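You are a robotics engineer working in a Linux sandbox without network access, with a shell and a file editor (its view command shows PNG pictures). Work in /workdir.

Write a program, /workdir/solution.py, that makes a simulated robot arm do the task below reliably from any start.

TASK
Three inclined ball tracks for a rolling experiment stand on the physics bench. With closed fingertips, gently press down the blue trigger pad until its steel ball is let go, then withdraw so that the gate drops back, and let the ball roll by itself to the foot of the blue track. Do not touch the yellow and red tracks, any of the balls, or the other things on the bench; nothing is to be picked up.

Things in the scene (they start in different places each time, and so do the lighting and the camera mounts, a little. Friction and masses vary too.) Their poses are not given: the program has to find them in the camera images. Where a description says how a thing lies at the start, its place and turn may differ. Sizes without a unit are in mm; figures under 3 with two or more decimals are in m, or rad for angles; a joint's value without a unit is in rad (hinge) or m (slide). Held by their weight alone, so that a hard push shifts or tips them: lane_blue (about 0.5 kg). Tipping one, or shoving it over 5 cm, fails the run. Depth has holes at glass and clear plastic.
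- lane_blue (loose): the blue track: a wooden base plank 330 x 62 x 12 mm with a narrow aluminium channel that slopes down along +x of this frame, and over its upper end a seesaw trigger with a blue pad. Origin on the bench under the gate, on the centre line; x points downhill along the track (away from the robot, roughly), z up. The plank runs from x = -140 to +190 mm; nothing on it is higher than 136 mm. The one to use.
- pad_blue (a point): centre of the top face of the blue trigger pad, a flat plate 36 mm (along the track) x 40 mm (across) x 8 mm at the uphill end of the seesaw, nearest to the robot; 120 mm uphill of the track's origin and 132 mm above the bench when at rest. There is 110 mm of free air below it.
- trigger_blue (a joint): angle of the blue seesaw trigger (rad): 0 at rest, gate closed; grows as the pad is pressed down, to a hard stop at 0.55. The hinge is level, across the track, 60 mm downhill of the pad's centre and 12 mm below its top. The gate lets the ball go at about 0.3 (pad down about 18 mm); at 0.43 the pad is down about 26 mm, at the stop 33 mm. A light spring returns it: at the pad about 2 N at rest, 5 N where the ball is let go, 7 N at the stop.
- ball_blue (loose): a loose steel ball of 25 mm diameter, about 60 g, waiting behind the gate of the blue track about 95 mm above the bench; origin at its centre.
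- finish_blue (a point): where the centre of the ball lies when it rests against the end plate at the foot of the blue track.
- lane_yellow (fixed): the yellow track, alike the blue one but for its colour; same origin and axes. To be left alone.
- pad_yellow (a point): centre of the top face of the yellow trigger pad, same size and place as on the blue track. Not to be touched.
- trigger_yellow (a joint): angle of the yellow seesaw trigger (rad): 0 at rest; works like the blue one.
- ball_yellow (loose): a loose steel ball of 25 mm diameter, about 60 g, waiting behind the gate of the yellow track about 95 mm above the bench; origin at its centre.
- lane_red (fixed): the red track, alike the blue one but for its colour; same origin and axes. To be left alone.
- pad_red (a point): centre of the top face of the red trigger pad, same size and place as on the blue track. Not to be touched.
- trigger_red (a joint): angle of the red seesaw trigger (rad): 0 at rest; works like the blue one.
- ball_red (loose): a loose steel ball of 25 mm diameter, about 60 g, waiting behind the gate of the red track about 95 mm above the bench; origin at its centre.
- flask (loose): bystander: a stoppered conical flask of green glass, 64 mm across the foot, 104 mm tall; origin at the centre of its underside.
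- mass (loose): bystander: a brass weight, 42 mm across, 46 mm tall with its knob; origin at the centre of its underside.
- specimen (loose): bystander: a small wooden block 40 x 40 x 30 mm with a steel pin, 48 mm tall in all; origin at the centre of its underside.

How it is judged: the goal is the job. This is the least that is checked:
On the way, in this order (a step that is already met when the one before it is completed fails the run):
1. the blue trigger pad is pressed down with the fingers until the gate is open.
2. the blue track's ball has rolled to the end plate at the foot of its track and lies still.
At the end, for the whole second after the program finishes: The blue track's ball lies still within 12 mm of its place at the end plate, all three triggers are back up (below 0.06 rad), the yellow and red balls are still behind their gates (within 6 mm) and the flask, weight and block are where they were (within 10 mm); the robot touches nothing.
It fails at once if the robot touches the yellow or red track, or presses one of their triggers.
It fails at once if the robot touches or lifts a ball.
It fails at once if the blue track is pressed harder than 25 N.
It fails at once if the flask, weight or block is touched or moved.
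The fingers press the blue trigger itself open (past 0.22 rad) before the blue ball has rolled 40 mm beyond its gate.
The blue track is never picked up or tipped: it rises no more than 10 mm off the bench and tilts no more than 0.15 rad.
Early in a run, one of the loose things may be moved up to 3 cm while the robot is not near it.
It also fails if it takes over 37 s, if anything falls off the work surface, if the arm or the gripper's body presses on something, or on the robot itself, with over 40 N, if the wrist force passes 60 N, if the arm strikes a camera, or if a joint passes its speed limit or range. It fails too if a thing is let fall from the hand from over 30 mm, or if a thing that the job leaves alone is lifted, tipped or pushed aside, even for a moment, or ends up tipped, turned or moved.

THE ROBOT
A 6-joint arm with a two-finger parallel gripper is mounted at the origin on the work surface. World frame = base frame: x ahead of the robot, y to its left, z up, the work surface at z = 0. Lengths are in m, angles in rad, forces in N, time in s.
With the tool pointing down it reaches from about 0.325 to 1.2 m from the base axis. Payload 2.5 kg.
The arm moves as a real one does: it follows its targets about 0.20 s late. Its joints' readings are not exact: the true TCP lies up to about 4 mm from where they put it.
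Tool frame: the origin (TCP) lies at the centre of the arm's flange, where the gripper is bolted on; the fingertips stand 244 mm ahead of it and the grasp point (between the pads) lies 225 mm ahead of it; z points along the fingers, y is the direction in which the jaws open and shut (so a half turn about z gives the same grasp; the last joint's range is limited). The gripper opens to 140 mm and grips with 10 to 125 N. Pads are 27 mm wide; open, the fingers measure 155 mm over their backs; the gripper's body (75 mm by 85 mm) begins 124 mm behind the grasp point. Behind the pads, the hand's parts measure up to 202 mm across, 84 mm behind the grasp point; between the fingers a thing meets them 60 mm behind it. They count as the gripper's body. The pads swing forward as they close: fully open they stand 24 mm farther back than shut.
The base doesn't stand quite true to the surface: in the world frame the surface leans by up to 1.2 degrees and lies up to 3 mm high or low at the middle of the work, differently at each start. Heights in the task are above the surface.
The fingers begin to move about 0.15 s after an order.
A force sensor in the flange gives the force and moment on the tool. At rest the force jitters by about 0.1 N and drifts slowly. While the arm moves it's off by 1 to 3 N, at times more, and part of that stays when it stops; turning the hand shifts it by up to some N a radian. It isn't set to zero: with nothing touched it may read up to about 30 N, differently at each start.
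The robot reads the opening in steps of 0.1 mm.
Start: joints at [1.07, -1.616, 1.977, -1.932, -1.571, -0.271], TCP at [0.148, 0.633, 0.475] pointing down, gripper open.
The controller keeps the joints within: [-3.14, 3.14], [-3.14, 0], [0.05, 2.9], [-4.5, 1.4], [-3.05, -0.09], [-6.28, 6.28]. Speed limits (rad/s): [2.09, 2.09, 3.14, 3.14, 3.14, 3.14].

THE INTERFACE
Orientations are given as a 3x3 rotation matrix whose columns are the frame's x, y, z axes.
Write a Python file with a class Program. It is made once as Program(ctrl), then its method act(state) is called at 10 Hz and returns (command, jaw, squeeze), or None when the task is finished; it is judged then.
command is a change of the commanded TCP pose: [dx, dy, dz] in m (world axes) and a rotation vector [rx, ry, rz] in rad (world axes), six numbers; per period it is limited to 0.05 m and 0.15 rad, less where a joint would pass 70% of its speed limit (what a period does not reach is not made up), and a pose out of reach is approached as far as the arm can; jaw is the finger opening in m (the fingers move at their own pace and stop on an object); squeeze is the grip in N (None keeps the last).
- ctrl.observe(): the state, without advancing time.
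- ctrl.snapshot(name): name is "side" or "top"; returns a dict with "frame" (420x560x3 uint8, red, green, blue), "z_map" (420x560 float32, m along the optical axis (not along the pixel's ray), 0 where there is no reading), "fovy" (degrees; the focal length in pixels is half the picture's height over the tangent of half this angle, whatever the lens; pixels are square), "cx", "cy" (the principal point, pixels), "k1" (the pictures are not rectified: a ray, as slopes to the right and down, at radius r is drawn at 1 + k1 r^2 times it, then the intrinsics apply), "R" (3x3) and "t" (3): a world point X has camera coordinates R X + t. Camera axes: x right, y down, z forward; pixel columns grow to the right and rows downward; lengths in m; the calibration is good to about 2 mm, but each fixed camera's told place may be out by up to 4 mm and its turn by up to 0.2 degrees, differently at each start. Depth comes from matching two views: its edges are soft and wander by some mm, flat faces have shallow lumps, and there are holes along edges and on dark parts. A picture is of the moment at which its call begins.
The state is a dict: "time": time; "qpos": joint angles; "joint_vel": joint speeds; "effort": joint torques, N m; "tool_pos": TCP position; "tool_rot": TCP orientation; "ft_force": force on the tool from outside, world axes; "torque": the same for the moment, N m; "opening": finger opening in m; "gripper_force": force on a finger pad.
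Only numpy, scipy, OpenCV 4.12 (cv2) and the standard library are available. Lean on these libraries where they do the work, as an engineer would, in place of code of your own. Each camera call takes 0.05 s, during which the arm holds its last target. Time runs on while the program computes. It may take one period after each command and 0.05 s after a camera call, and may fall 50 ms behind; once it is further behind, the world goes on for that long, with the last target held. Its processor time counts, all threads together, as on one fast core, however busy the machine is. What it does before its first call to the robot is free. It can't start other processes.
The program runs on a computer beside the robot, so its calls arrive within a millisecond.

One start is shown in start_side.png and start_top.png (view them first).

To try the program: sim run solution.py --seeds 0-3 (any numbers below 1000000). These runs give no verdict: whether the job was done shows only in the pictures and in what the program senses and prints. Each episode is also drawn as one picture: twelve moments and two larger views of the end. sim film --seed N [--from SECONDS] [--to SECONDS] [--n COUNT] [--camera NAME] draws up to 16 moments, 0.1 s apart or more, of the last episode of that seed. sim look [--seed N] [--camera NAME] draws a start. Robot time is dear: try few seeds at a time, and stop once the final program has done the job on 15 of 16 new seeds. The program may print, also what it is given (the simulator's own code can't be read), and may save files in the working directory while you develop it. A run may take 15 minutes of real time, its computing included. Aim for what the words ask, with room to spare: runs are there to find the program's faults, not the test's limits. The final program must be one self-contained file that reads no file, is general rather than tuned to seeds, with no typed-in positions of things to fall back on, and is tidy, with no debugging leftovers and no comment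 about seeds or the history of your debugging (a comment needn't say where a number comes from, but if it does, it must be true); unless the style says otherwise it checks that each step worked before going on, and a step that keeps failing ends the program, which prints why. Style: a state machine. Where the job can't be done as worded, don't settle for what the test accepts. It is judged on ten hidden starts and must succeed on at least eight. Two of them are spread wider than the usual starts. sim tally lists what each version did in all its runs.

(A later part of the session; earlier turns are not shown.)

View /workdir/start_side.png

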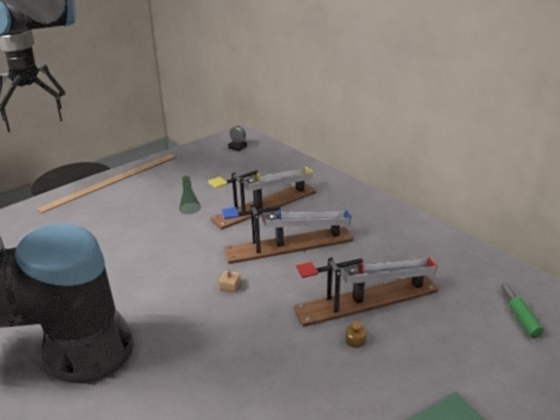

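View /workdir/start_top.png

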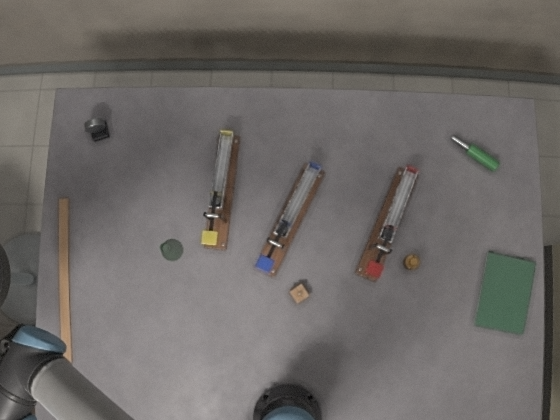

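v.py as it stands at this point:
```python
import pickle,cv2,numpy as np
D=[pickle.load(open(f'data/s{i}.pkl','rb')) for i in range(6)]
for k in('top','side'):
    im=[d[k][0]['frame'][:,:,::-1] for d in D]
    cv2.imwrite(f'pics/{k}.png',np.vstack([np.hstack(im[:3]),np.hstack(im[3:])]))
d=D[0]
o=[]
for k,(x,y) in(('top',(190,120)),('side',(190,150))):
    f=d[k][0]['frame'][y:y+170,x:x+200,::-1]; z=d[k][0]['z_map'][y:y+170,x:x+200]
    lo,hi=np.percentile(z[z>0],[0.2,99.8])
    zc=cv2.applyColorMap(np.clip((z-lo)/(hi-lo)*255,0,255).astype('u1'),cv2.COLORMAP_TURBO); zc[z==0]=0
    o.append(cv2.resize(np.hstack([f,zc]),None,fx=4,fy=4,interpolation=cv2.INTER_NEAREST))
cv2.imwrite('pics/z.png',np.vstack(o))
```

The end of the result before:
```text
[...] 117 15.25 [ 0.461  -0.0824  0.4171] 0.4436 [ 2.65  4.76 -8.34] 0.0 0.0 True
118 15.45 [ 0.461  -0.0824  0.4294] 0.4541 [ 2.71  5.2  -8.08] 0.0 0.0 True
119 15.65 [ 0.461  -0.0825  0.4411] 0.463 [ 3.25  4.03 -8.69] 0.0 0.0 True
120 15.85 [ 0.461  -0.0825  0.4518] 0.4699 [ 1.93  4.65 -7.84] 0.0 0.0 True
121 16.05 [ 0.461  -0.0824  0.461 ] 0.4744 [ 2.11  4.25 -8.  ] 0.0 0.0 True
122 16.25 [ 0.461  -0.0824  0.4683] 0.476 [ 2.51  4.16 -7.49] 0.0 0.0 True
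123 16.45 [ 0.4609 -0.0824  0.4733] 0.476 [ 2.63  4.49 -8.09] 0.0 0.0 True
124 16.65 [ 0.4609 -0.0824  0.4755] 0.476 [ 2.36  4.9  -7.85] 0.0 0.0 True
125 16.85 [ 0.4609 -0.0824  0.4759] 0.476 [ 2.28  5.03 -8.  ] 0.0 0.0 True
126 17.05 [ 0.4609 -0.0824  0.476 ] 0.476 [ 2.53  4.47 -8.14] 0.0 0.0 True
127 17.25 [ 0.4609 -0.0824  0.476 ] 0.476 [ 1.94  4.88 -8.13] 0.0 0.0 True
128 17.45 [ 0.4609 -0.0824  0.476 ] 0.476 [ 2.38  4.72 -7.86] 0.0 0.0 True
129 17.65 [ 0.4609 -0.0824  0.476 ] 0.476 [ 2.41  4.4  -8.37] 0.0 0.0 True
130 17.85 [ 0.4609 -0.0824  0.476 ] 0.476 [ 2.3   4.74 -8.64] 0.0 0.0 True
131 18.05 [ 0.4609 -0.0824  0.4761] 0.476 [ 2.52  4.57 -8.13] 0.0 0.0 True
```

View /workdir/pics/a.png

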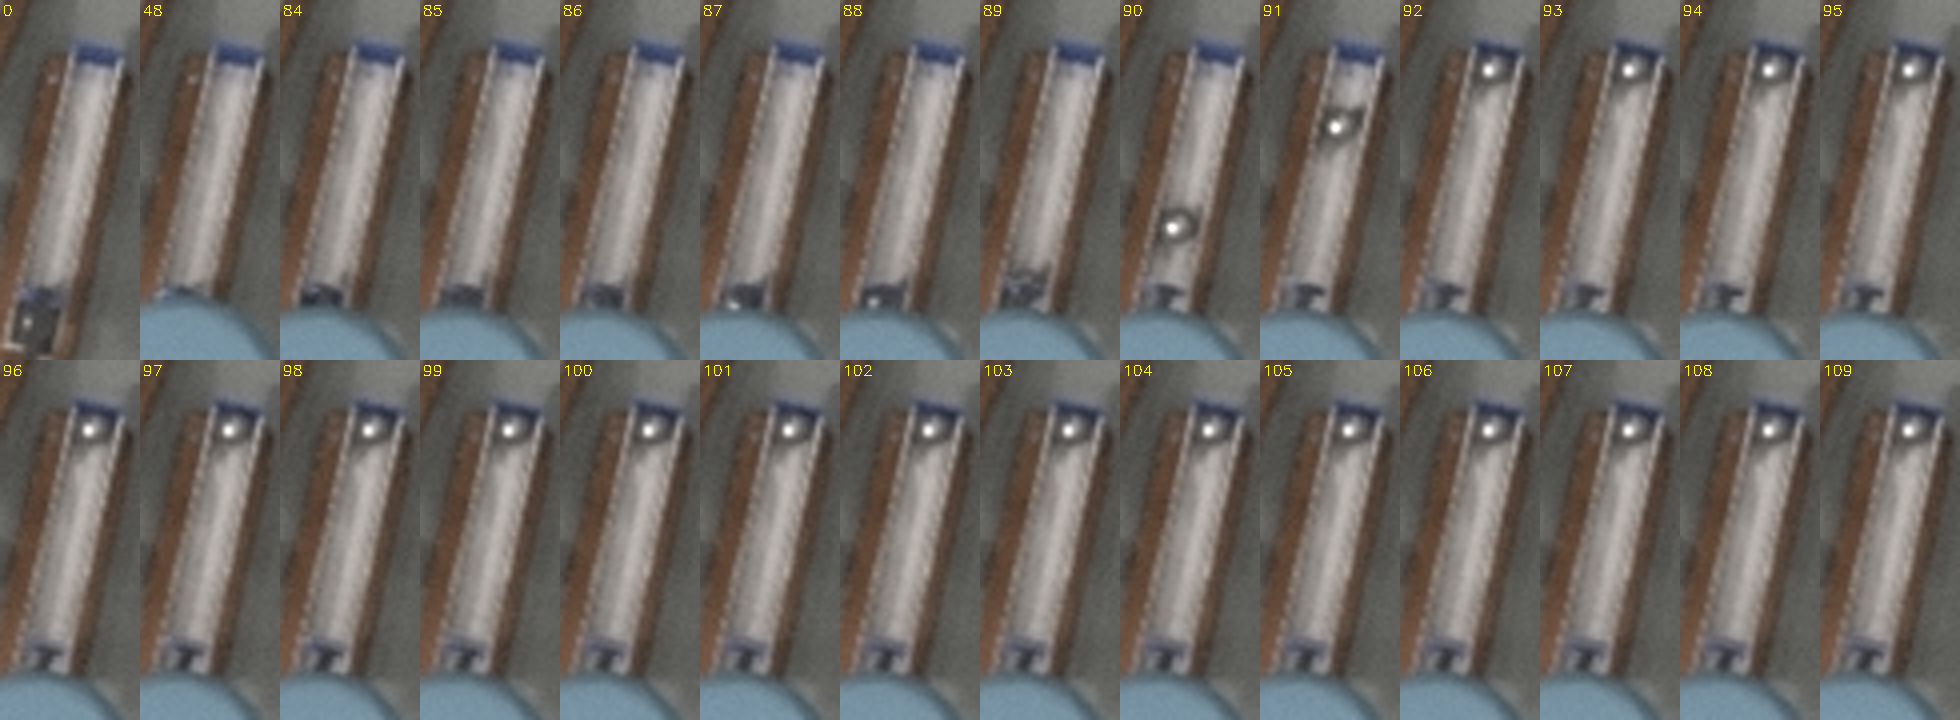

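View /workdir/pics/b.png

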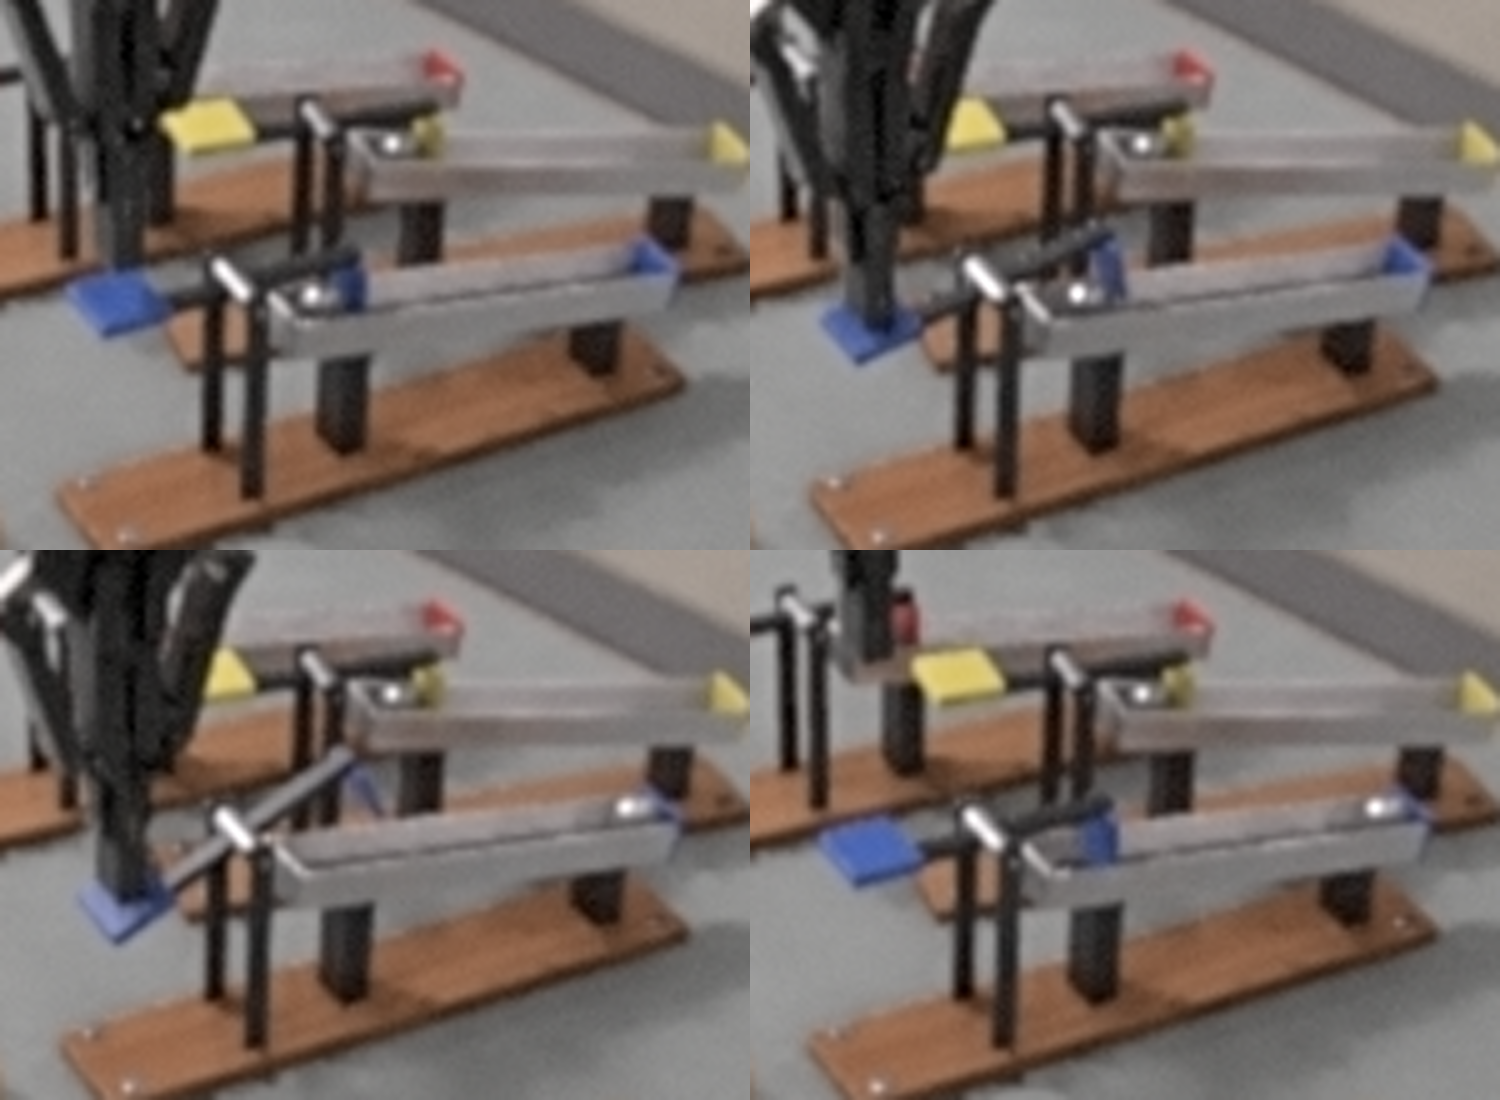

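```bash
cd /workdir; cat > solution.py <<'E'
"""Release the ball of the blue track by pressing its trigger pad with closed fingertips.

States, in their usual order:

    LOCATE -> APPROACH -> CONFIRM -> TOUCH -> PRESS -> WITHDRAW -> VERIFY -> DONE

A step that does not work leads to RECOVER, which clears the view and starts over, or to
FAILED once the attempts or the time are used up.  Lengths in m, forces in N, times in s.
"""
from enum import Enum, auto

import cv2
import numpy as np
from scipy.spatial.transform import Rotation

# The track.  Heights are above the bench, distances are downhill of the pad's centre.
PAD_HEIGHT = 0.132
PAD_AREA = 0.036 * 0.040
PLATE_HEIGHT = 0.065
PLATE_DISTANCE = 0.302
FINISH_HEIGHT = 0.062
FINISH_DISTANCE = 0.288

# Vision.
BLUE_HUE = (106, 130)
SATURATION_FLOORS = (55, 40, 25)    # tried in turn, as glare makes the paint look pale
MOVED_TOLERANCE = 0.005
PAD_UP_TOLERANCE = 0.008
BALL_CHANGE = 0.09                  # relative change of the finish patch that means a ball

# Motion.
PERIOD = 0.1
FINGER_LENGTH = 0.244
SQUEEZE = 20.0
AIM_UPHILL = 0.004                  # the tilted pad meets the fingertips' downhill edge
HOVER_GAP = 0.020
SEARCH_DEPTH = 0.015
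PRESS_DEPTH = 0.022                 # past the release and short of the hard stop
MAX_PRESS_DEPTH = 0.028
TOUCH_STEP = 0.001
PRESS_STEP = 0.002
CREEP_STEP = 0.0005
LIFT_SPEED = 0.08
SWING_SPEED = 0.33

# Forces, counted from the readings in free air.
FINGER_CONTACT = 0.5
WRIST_CONTACT = 3.0
PRESS_LIMIT = 10.0

MAX_FAILURES = 4
LAST_START = 19.0                   # a later attempt might overrun the time allowed

UP = np.array([0.0, 0.0, 1.0])


class View:
    """A picture from the top camera, with its geometry."""

    def __init__(self, ctrl, exposures=1):
        shots = [ctrl.snapshot("top") for _ in range(exposures)]
        shot = shots[-1]
        self.rgb = (sum(s["frame"].astype(np.uint16) for s in shots) // exposures).astype(np.uint8)
        self.depth = shot["z_map"]
        focal = 0.5 * self.depth.shape[0] / np.tan(np.radians(shot["fovy"]) / 2)
        self.intrinsics = np.array([[focal, 0, shot["cx"]], [0, focal, shot["cy"]], [0, 0, 1]])
        self.distortion = np.array([shot["k1"], 0.0, 0.0, 0.0])
        self.rot = np.asarray(shot["R"], float)
        self.shift = np.asarray(shot["t"], float)
        self.eye = -self.rot.T @ self.shift

    def rays(self, pixels):
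        """World directions of the pixels, scaled to unit depth."""
        pixels = np.asarray(pixels, float).reshape(-1, 1, 2)
        slopes = cv2.undistortPoints(pixels, self.intrinsics, self.distortion)[:, 0]
        return np.c_[slopes, np.ones(len(slopes))] @ self.rot

    def points(self, pixels):
        """World points of those pixels that have a depth reading."""
        depth = self.depth[pixels[:, 1], pixels[:, 0]]
        return (self.eye + self.rays(pixels) * depth[:, None])[depth > 0]

    def at_height(self, pixels, bench, height):
        """Where the pixels' rays pass the given height above the bench."""
        rays = self.rays(pixels)
        return self.eye + rays * ((height - bench.height(self.eye)) / (rays @ bench.normal))[:, None]

    def brightness(self, grid):
        """Grey levels at a rows x columns x 3 grid of world points."""
        pixels, _ = cv2.projectPoints(grid.reshape(-1, 3), cv2.Rodrigues(self.rot)[0], self.shift,
                                      self.intrinsics, self.distortion)
        pixels = pixels.reshape(*grid.shape[:2], 2).astype(np.float32)
        grey = cv2.cvtColor(self.rgb, cv2.COLOR_RGB2GRAY)
        return cv2.remap(grey, pixels, None, cv2.INTER_LINEAR).astype(float)

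    def blue_blobs(self, min_pixels):
        """Yield the pixels of each blue region, those of the strictest threshold first."""
        hsv = cv2.cvtColor(self.rgb, cv2.COLOR_RGB2HSV)
        for floor in SATURATION_FLOORS:
            mask = cv2.inRange(hsv, (BLUE_HUE[0], floor, 25), (BLUE_HUE[1], 255, 255))
            _, labels, stats, _ = cv2.connectedComponentsWithStats(mask)
            areas = stats[1:, cv2.CC_STAT_AREA]
            for index in np.argsort(-areas)[:np.count_nonzero(areas >= min_pixels)]:
                yield np.argwhere(labels == index + 1)[:, ::-1]


class Bench:
    """The plane of the work surface, fitted to the depth readings near z = 0."""

    def __init__(self, view):
        rows, columns = view.depth.shape
        points = view.points(np.mgrid[0:columns:6, 0:rows:6].reshape(2, -1).T)
        design = np.c_[points[:, :2], np.ones(len(points))]
        plane = np.zeros(3)
        for band in (0.03, 0.01, 0.006, 0.005):
            near = np.abs(points[:, 2] - design @ plane) < band
            plane = np.linalg.lstsq(design[near], points[near, 2], rcond=None)[0]
        self.normal = unit(np.r_[-plane[:2], 1.0])
        self.offset = plane[2] * self.normal[2]

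    def height(self, points):
        return points @ self.normal - self.offset


class Track:
    """The pose of the blue track, given by its pad and its end plate."""

    def __init__(self, bench, pad, pad_height, plate):
        self.bench, self.pad, self.pad_height, self.plate = bench, pad, pad_height, plate
        self.across = unit(np.cross(bench.normal, plate - pad))
        self.along = np.cross(self.across, bench.normal)

    def finish_patch(self, view):
        """The look of the ball's resting place, scaled to a mean brightness of one."""
        centre = (self.pad + FINISH_DISTANCE * self.along
                  + (FINISH_HEIGHT - PAD_HEIGHT) * self.bench.normal)
        offsets = np.linspace(-0.011, 0.011, 11)
        patch = view.brightness(centre + offsets[:, None, None] * self.along
                                + offsets[None, :, None] * self.across)
        return patch / max(patch.mean(), 1.0)


def unit(vector):
    return vector / np.linalg.norm(vector)


def heading(vector):
    return np.arctan2(vector[1], vector[0])


def patch_change(patch, other):
    return np.abs(patch - other).mean()


def find_plate(view, bench, pad):
    """The blue end plate that belongs to the given pad, or None."""
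    for pixels in view.blue_blobs(min_pixels=15):
        plate = view.at_height(pixels, bench, PLATE_HEIGHT).mean(axis=0)
        distance = np.linalg.norm(np.cross(plate - pad, bench.normal))
        if abs(distance - PLATE_DISTANCE) < 0.02:
            return plate
    return None


def find_track(view):
    """The track whose blue pad has the right size and height and a blue end plate, or None."""
    bench = Bench(view)
    for pixels in view.blue_blobs(min_pixels=80):
        face = view.at_height(pixels, bench, PAD_HEIGHT)
        sides = cv2.minAreaRect(face[:, :2].astype(np.float32))[1]
        heights = bench.height(view.points(pixels))
        if len(heights) < 10 or not 0.6 < np.prod(sides) / PAD_AREA < 1.6:
            continue
        pad_height = np.percentile(heights, 80)     # depth sags toward the pad's edges
        if abs(pad_height - PAD_HEIGHT) > 0.04:
            continue
        pad = face.mean(axis=0)
        plate = find_plate(view, bench, pad)
        if plate is not None:
            return Track(bench, pad, pad_height, plate)
    return None


class State(Enum):
    LOCATE = auto()
    APPROACH = auto()
    CONFIRM = auto()
    TOUCH = auto()
    PRESS = auto()
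    WITHDRAW = auto()
    VERIFY = auto()
    RECOVER = auto()
    DONE = auto()
    FAILED = auto()


class Program:
    """Each state is a generator that yields one command a period and returns the next state."""

    def __init__(self, ctrl):
        self.ctrl = ctrl
        self.obs = ctrl.observe()
        self.target = np.array(self.obs["tool_pos"])        # commanded TCP position
        self.yaw = heading(self.obs["tool_rot"][:, 1])      # commanded direction of the jaws
        self.home = self.target.copy()                      # above the scene and out of the view
        self.home_yaw = self.yaw
        self.track = None
        self.track_steady = False       # found in the same place by two looks in a row
        self.empty_finish = None        # finish patch from before the first touch
        self.free_force = None
        self.contact_z = None
        self.failures = 0
        self.problem = None
        self.handlers = {
            State.LOCATE: self.locate,
            State.APPROACH: self.approach,
            State.CONFIRM: self.confirm,
            State.TOUCH: self.touch,
            State.PRESS: self.press,
            State.WITHDRAW: self.withdraw,
            State.VERIFY: self.verify,
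            State.RECOVER: self.recover,
        }
        self.enter(State.LOCATE)

    def act(self, state):
        self.obs = state
        while self.state in self.handlers:
            try:
                return next(self.routine), 0.0, SQUEEZE
            except StopIteration as finished:
                self.enter(finished.value)
        return None

    def enter(self, state):
        self.state = state
        if state is State.DONE:
            print("Done: the ball lies at the foot of the blue track and the pad is back up.")
        elif state is State.FAILED:
            print(f"Giving up after {self.failures} failed attempts: {self.problem}.")
        else:
            self.routine = self.handlers[state]()

    def setback(self, problem):
        print(f"{self.state.name}: {problem}.")
        self.problem = problem
        self.failures += 1
        return State.RECOVER

    # States

    def locate(self):
        """Find the blue track while the arm is out of the camera's way."""
        yield from self.wait(0.2)
        view = View(self.ctrl, exposures=2)
        track = find_track(view)
        if track is None:
            return self.setback("the blue track was not found")
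        self.track_steady = (self.track is not None
                             and np.linalg.norm(track.pad - self.track.pad) < MOVED_TOLERANCE)
        self.track = track
        if self.contact_z is None:
            self.empty_finish = track.finish_patch(view)
        return State.APPROACH

    def approach(self):
        """Bring the closed fingertips just above the pad, with the jaws in line with the track."""
        hover = self.track.pad - AIM_UPHILL * self.track.along + (FINGER_LENGTH + HOVER_GAP) * UP
        yield from self.move(np.r_[hover[:2], self.home[2]], heading(self.track.along), SWING_SPEED)
        yield from self.move(hover, self.yaw, LIFT_SPEED)
        if not (yield from self.settle()):
            return self.setback("the arm did not arrive above the pad")
        if self.obs["opening"] > 0.003:
            return self.setback("the fingers did not close")
        return State.CONFIRM

    def confirm(self):
        """Check by its end plate that the track has stayed put; the wrist now hides the pad."""
        yield from self.wait(PERIOD)
        if not self.track_steady:
            plate = find_plate(View(self.ctrl, exposures=2), self.track.bench, self.track.pad)
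            if plate is None or np.linalg.norm(plate - self.track.plate) > MOVED_TOLERANCE:
                return self.setback("the track is no longer seen where it was")
        return State.TOUCH

    def touch(self):
        """Zero the force readings, then descend slowly until the fingertips feel the pad."""
        readings = []
        for _ in range(4):
            yield from self.wait(PERIOD)
            readings.append(self.obs["ft_force"])
        self.free_force = np.mean(readings, axis=0)
        free_grip = self.obs["gripper_force"]
        lowest = self.target[2] - HOVER_GAP - SEARCH_DEPTH
        while self.target[2] > lowest:
            yield self.descend(TOUCH_STEP)
            if self.obs["gripper_force"] - free_grip > FINGER_CONTACT or self.load() > WRIST_CONTACT:
                self.contact_z = self.obs["tool_pos"][2]
                return State.PRESS
        return self.setback("the fingertips did not meet the pad")

    def press(self):
        """Open the gate in one stroke; creep deeper only if the ball does not come."""
        before = self.track.finish_patch(View(self.ctrl))
        while self.depth() < PRESS_DEPTH - 1e-6 and self.load() < PRESS_LIMIT:
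            yield self.descend(min(PRESS_STEP, PRESS_DEPTH - self.depth()))
        ball_due = self.obs["time"] + 1.0
        while self.depth() < MAX_PRESS_DEPTH and self.load() < PRESS_LIMIT:
            if patch_change(self.track.finish_patch(View(self.ctrl)), before) > BALL_CHANGE:
                break
            yield self.descend(CREEP_STEP if self.obs["time"] > ball_due else 0.0)
        return State.WITHDRAW

    def withdraw(self):
        """Let the pad up gently, then clear the view."""
        while self.depth() > 0:
            yield self.descend(-PRESS_STEP)
        if not (yield from self.go_home()):
            return self.setback("the arm did not get clear of the track")
        return State.VERIFY

    def verify(self):
        """Check that the pad is back up and that the ball lies still at the foot."""
        earlier = View(self.ctrl)
        yield from self.wait(0.2)
        view = View(self.ctrl, exposures=2)
        track = find_track(view)
        if track is None or track.pad_height < self.track.pad_height - PAD_UP_TOLERANCE:
            return self.setback("the pad is not seen back up")
        finish = track.finish_patch(view)
        if patch_change(finish, self.empty_finish) < BALL_CHANGE:
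            return self.setback("the ball is not seen at the foot of the track")
        if patch_change(finish, track.finish_patch(earlier)) > BALL_CHANGE:
            return self.setback("the ball does not lie still")
        return State.DONE

    def recover(self):
        """Clear the view, then start over if attempts and time are left."""
        yield from self.go_home()
        if self.failures >= MAX_FAILURES or self.obs["time"] > LAST_START:
            return State.FAILED
        return State.LOCATE

    # Sensing and motion

    def load(self):
        """Upward force on the fingertips."""
        return self.obs["ft_force"][2] - self.free_force[2]

    def depth(self):
        """How far below the first contact the fingertips are commanded."""
        return self.contact_z - self.target[2]

    def command(self, position, yaw):
        """The command that takes the commanded pose to the given one."""
        change = np.r_[position - self.target, (yaw - self.yaw) * UP]
        self.target, self.yaw = position, yaw
        return change

    def descend(self, distance):
        return self.command(self.target - distance * UP, self.yaw)

    def wait(self, duration):
        for _ in range(round(duration / PERIOD)):
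            yield np.zeros(6)

    def move(self, position, yaw, speed):
        """Move smoothly at the given mean speed, on an arc that keeps clear of the base."""
        start = np.array([np.hypot(*self.target[:2]), heading(self.target), self.target[2], self.yaw])
        change = np.array([np.hypot(*position[:2]), heading(position), position[2], yaw]) - start
        length = np.linalg.norm(change * [1.0, 0.6, 1.0, 0.3])      # angles weighted in m/rad
        periods = int(np.ceil(length / speed / PERIOD))
        for phase in np.linspace(0, 1, periods + 1)[1:]:
            radius, azimuth, z, turn = start + change * phase ** 2 * (3 - 2 * phase)
            yield self.command(np.array([radius * np.cos(azimuth), radius * np.sin(azimuth), z]), turn)

    def settle(self):
        """Wait for the arm and return whether it arrived; if not, go on from where it is."""
        for _ in range(12):
            yield from self.wait(PERIOD)
            if np.linalg.norm(self.obs["tool_pos"] - self.target) < 0.0015:
                return True
        self.target = np.array(self.obs["tool_pos"])
        self.yaw = heading(self.obs["tool_rot"][:, 1])
        return False

    def go_home(self):
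        """Rise straight up, swing back to the start pose and return whether the arm arrived."""
        yield from self.move(np.r_[self.target[:2], self.home[2]], self.yaw, LIFT_SPEED)
        yield from self.move(self.home, self.home_yaw, SWING_SPEED)
        return (yield from self.settle())
E
sed -i '/^from scipy/d' solution.py
cat > t.py <<'E'
import pickle,time,numpy as np,solution as S
np.set_printoptions(precision=4,suppress=True,linewidth=200)
class C:
    def __init__(s,x):s.x=x
    def snapshot(s,n):return s.x
for i in range(6):
    d=pickle.load(open(f'data/s{i}.pkl','rb'));p0=None
    for x in d['top']+d['side'][:1]:
        t0=time.time();v=S.View(C(x));t=S.find_track(v);dt=time.time()-t0
        if t is None: print(i,None);continue
        p=t.finish_patch(v);p0=p if p0 is None else p0
        print(i,t.pad,t.plate,'h %.4f dist %.4f yaw %.3f chg %.3f dt %.3f'%(t.pad_height,(t.plate-t.pad)@t.along,S.heading(t.along),S.patch_change(p,p0),dt))
E
python3 t.py
cat > dbg_tail.py <<'E'

import pickle
np.set_printoptions(precision=4,suppress=True,linewidth=200)
_pc,_fp,_ft=patch_change,find_plate,find_track
LOG=[];IM=[]
def patch_change(a,b):
    r=_pc(a,b);LOG.append('c%.3f'%r);return r
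def find_plate(v,b,p):
    r=_fp(v,b,p);LOG.append('plate%s'%(None if r is None else r[:2]));IM.append(v.rgb);return r
def find_track(v):
    r=_ft(v)
    if r: LOG.append('pad%s h%.4f'%(r.pad,r.pad_height))
    return r
_P=Program
class Program(_P):
    def enter(s,st):
        if LOG: print('   ',' '.join(LOG));LOG.clear()
        LOG.append('%s@%.1f'%(st.name,s.obs['time']))
        if st is State.PRESS: LOG.append('dz%.4f g%.1f'%(s.contact_z-.244-s.track.pad[2],s.obs['gripper_force']))
        if st is State.WITHDRAW:
            LOG.append('depth%.4f F%s'%(s.depth(),(s.obs['ft_force']-s.free_force).round(1)));s.side=s.ctrl.snapshot('side')
        if st in(State.DONE,State.FAILED):
            n='data/r_%d.pkl'%abs(s.side['t'][0]*1e6);print(n);pickle.dump((IM,s.side,s.track.pad,s.ctrl.snapshot('side'),s.ctrl.snapshot('top')),open(n,'wb'))
        _P.enter(s,st)
    def act(s,st):
        r=_P.act(s,st)
        if s.state is State.PRESS: LOG.append('%.1f'%s.load())
        return r
E
cat solution.py dbg_tail.py > dbg.py
```

```text
0 [ 0.4654 -0.0835  0.1285] [ 0.7594 -0.1556  0.0604] h 0.1345 dist 0.3029 yaw -0.243 chg 0.000 dt 0.020
0 [ 0.4653 -0.0834  0.1288] [ 0.7592 -0.1552  0.0608] h 0.1336 dist 0.3029 yaw -0.242 chg 0.013 dt 0.006
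0 [ 0.4652 -0.0835  0.1288] [ 0.7593 -0.1556  0.0607] h 0.1350 dist 0.3030 yaw -0.243 chg 0.010 dt 0.006
0 [ 0.4585 -0.0887  0.1311] [ 0.7549 -0.1541  0.0619] h 0.1261 dist 0.3039 yaw -0.220 chg 0.218 dt 0.005
1 [0.4741 0.0065 0.1376] [ 0.7522 -0.1038  0.0651] h 0.1253 dist 0.3004 yaw -0.377 chg 0.000 dt 0.006
1 [0.4741 0.0066 0.1377] [ 0.7521 -0.1036  0.0655] h 0.1237 dist 0.3003 yaw -0.376 chg 0.010 dt 0.006
1 [0.474  0.0064 0.1378] [ 0.7521 -0.1033  0.0654] h 0.1248 dist 0.3002 yaw -0.375 chg 0.015 dt 0.006
1 None
2 [0.4404 0.1868 0.1365] [0.7283 0.0997 0.07  ] h 0.1291 dist 0.3007 yaw -0.297 chg 0.000 dt 0.006
2 [0.4405 0.1869 0.1366] [0.7282 0.0995 0.0701] h 0.1289 dist 0.3007 yaw -0.299 chg 0.019 dt 0.005
2 [0.4405 0.1872 0.1363] [0.7282 0.0997 0.0697] h 0.1310 dist 0.3006 yaw -0.298 chg 0.021 dt 0.005
2 [0.4374 0.1864 0.1327] [0.7297 0.1095 0.066 ] h 0.1296 dist 0.3021 yaw -0.261 chg 0.224 dt 0.005
3 [0.4303 0.0469 0.1264] [ 0.7286 -0.0043  0.0649] h 0.1315 dist 0.3015 yaw -0.172 chg 0.000 dt 0.006
3 [0.4301 0.047  0.1265] [ 0.7292 -0.004   0.065 ] h 0.1303 dist 0.3022 yaw -0.170 chg 0.027 dt 0.006
3 [0.4303 0.0471 0.1263] [ 0.7286 -0.0043  0.065 ] h 0.1305 dist 0.3015 yaw -0.172 chg 0.016 dt 0.006
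3 [0.42   0.0367 0.1257] [ 0.7255 -0.0014  0.0646] h 0.1315 dist 0.3066 yaw -0.125 chg 0.201 dt 0.007
4 [0.4597 0.1645 0.1341] [0.7533 0.2264 0.0629] h 0.1256 dist 0.3010 yaw 0.208 chg 0.000 dt 0.006
4 [0.4595 0.1647 0.134 ] [0.7537 0.2263 0.0625] h 0.1255 dist 0.3016 yaw 0.207 chg 0.019 dt 0.005
4 [0.4598 0.1644 0.1339] [0.7535 0.2266 0.0627] h 0.1268 dist 0.3013 yaw 0.209 chg 0.016 dt 0.005
4 None
5 [ 0.3856 -0.1902  0.1194] [ 0.6872 -0.162   0.0524] h 0.1295 dist 0.3029 yaw 0.089 chg 0.000 dt 0.006
5 [ 0.3855 -0.1901  0.1193] [ 0.6871 -0.1624  0.0525] h 0.1329 dist 0.3028 yaw 0.088 chg 0.019 dt 0.006
5 [ 0.3857 -0.1901  0.1192] [ 0.6872 -0.1626  0.0524] h 0.1286 dist 0.3027 yaw 0.087 chg 0.024 dt 0.006
5 None
```

```bash
cd /workdir; sim run dbg.py --seeds 3-7
```

```text
seed 3: ran (15.4 s)
  peaks (forces smoothed over 0.04 s; joint_speed as a share of its limit): {'wrist_N': 6.51, 'joint_speed': 0.41}
  printed:
        LOCATE@0.0 plate[ 0.729  -0.0032] pad[0.4302 0.0469 0.1267] h0.1327
        APPROACH@0.2
        CONFIRM@4.0 plate[ 0.729  -0.0037]
        TOUCH@4.1
        PRESS@6.9 dz-0.0011 g1.2 1.6 2.6 1.9 2.5 2.5 3.0 2.8 3.8 3.7 4.4 4.9 c0.034 5.3 c0.033 5.1 c0.397
        WITHDRAW@8.3 depth0.0220 F[2.1 0.4 5.3]
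        VERIFY@13.7 plate[ 0.731  -0.0068] pad[0.4311 0.0468 0.1264] h0.1284 c0.444 c0.018
    data/r_416734.pkl
    Done: the ball lies at the foot of the blue track and the pad is back up.
seed 4: ran (14.4 s)
  peaks (forces smoothed over 0.04 s; joint_speed as a share of its limit): {'wrist_N': 5.44, 'joint_speed': 0.39}
  printed:
        LOCATE@0.0 plate[0.7535 0.2263] pad[0.4596 0.1646 0.1344] h0.1258
        APPROACH@0.2
        CONFIRM@3.5 plate[0.7535 0.2272]
        TOUCH@3.6
        PRESS@6.4 dz-0.0011 g1.0 2.8 2.9 3.3 3.1 3.2 3.9 4.0 4.1 4.1 4.4 4.4 c0.029 5.0 c0.034 4.7 c0.220
        WITHDRAW@7.8 depth0.0220 F[2.2 0.4 4.8]
        VERIFY@12.7 plate[0.7558 0.2279] pad[0.4611 0.1646 0.134 ] h0.1254 c0.237 c0.015
    data/r_422909.pkl
    Done: the ball lies at the foot of the blue track and the pad is back up.
seed 5: ran (16.7 s)
  peaks (forces smoothed over 0.04 s; joint_speed as a share of its limit): {'wrist_N': 5.74, 'joint_speed': 0.41}
  printed:
        LOCATE@0.0 plate[ 0.6876 -0.1628] pad[ 0.3857 -0.1903  0.1192] h0.1297
        APPROACH@0.2
        CONFIRM@5.1 plate[ 0.6874 -0.1626]
        TOUCH@5.2
        PRESS@7.2 dz0.0069 g1.0 2.3 2.4 2.5 2.7 3.0 3.4 2.9 3.7 4.1 4.8 5.0 c0.041 5.2 c0.040 5.5 c0.268
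        WITHDRAW@8.7 depth0.0220 F[1.4 1.6 5.8]
        VERIFY@14.9 plate[ 0.6895 -0.1622] pad[ 0.3864 -0.1907  0.1192] h0.1304 c0.291 c0.014
    data/r_405970.pkl
    Done: the ball lies at the foot of the blue track and the pad is back up.
seed 6: ran (16.4 s)
  peaks (forces smoothed over 0.04 s; joint_speed as a share of its limit): {'wrist_N': 5.52, 'joint_speed': 0.41}
  printed:
        LOCATE@0.0 plate[ 0.7528 -0.1136] pad[ 0.4629 -0.0409  0.1411] h0.1310
        APPROACH@0.2
        CONFIRM@4.2 plate[ 0.7533 -0.1134]
        TOUCH@4.3
        PRESS@7.7 dz-0.0071 g0.9 2.7 2.7 3.5 3.2 3.6 2.8 3.9 4.2 4.4 4.6 5.3 c0.033 5.5 c0.042 5.4 c0.152
        WITHDRAW@9.2 depth0.0220 F[-0.3  1.2  5.3]
        VERIFY@14.7 plate[ 0.7565 -0.1146] pad[ 0.464  -0.0414  0.1413] h0.1295 c0.226 c0.014
    data/r_432061.pkl
    Done: the ball lies at the foot of the blue track and the pad is back up.
seed 7: ran (17.6 s)
  peaks (forces smoothed over 0.04 s; joint_speed as a share of its limit): {'wrist_N': 5.98, 'joint_speed': 0.4}
  printed:
        LOCATE@0.0 plate[ 0.7281 -0.1931] pad[ 0.4298 -0.2295  0.1293] h0.1250
        APPROACH@0.2
        CONFIRM@5.0 plate[ 0.7279 -0.1931]
        TOUCH@5.1
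        PRESS@8.1 dz-0.0031 g1.1 1.5 1.4 1.9 2.4 3.4 2.8 3.1 3.1 3.9 3.8 4.3 c0.022 4.4 c0.026 5.0 c0.582
        WITHDRAW@9.6 depth0.0220 F[1.5 0.4 5.5]
        VERIFY@15.8 plate[ 0.731  -0.1899] pad[ 0.4309 -0.2297  0.1294] h0.1292 c0.576 c0.013
    data/r_398555.pkl
    Done: the ball lies at the foot of the blue track and the pad is back up.
seed 3 drawn, picture: /workdir/pics/film_13_3.png
seed 4 drawn, picture: /workdir/pics/film_13_4.png
seed 5 drawn, picture: /workdir/pics/film_13_5.png
seed 6 drawn, picture: /workdir/pics/film_13_6.png
seed 7 drawn, picture: /workdir/pics/film_13_7.png
5 run
```

```bash
cd /workdir; cat > m.py <<'E'
import pickle,sys,cv2,numpy as np
def crop(s,p,x0,x1,y0,y1,k):
    c=s['R']@p+s['t'];q=c[:2]/c[2];q*=1+s['k1']*q@q;f=210/np.tan(np.radians(s['fovy'])/2)
    u,v=int(q[0]*f+s['cx'])+200,int(q[1]*f+s['cy'])+200
    im=cv2.copyMakeBorder(s['frame'],200,200,200,200,0)
    return cv2.resize(im[v+y0:v+y1,u+x0:u+x1,::-1],None,fx=k,fy=k,interpolation=cv2.INTER_CUBIC)
o=[]
for n in sys.argv[1:]:
    IM,s,p,s2,t=pickle.load(open(n,'rb'))
    o.append(np.hstack([crop(s,p,-25,125,-40,35,4),crop(s2,p,-25,125,-40,35,4),crop(t,p,-60,60,-130,20,2)]))
cv2.imwrite('pics/m.png',np.vstack(o))
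E
python3 m.py data/r_{416734,422909,405970,432061,398555}.pkl
```

View /workdir/pics/m.png

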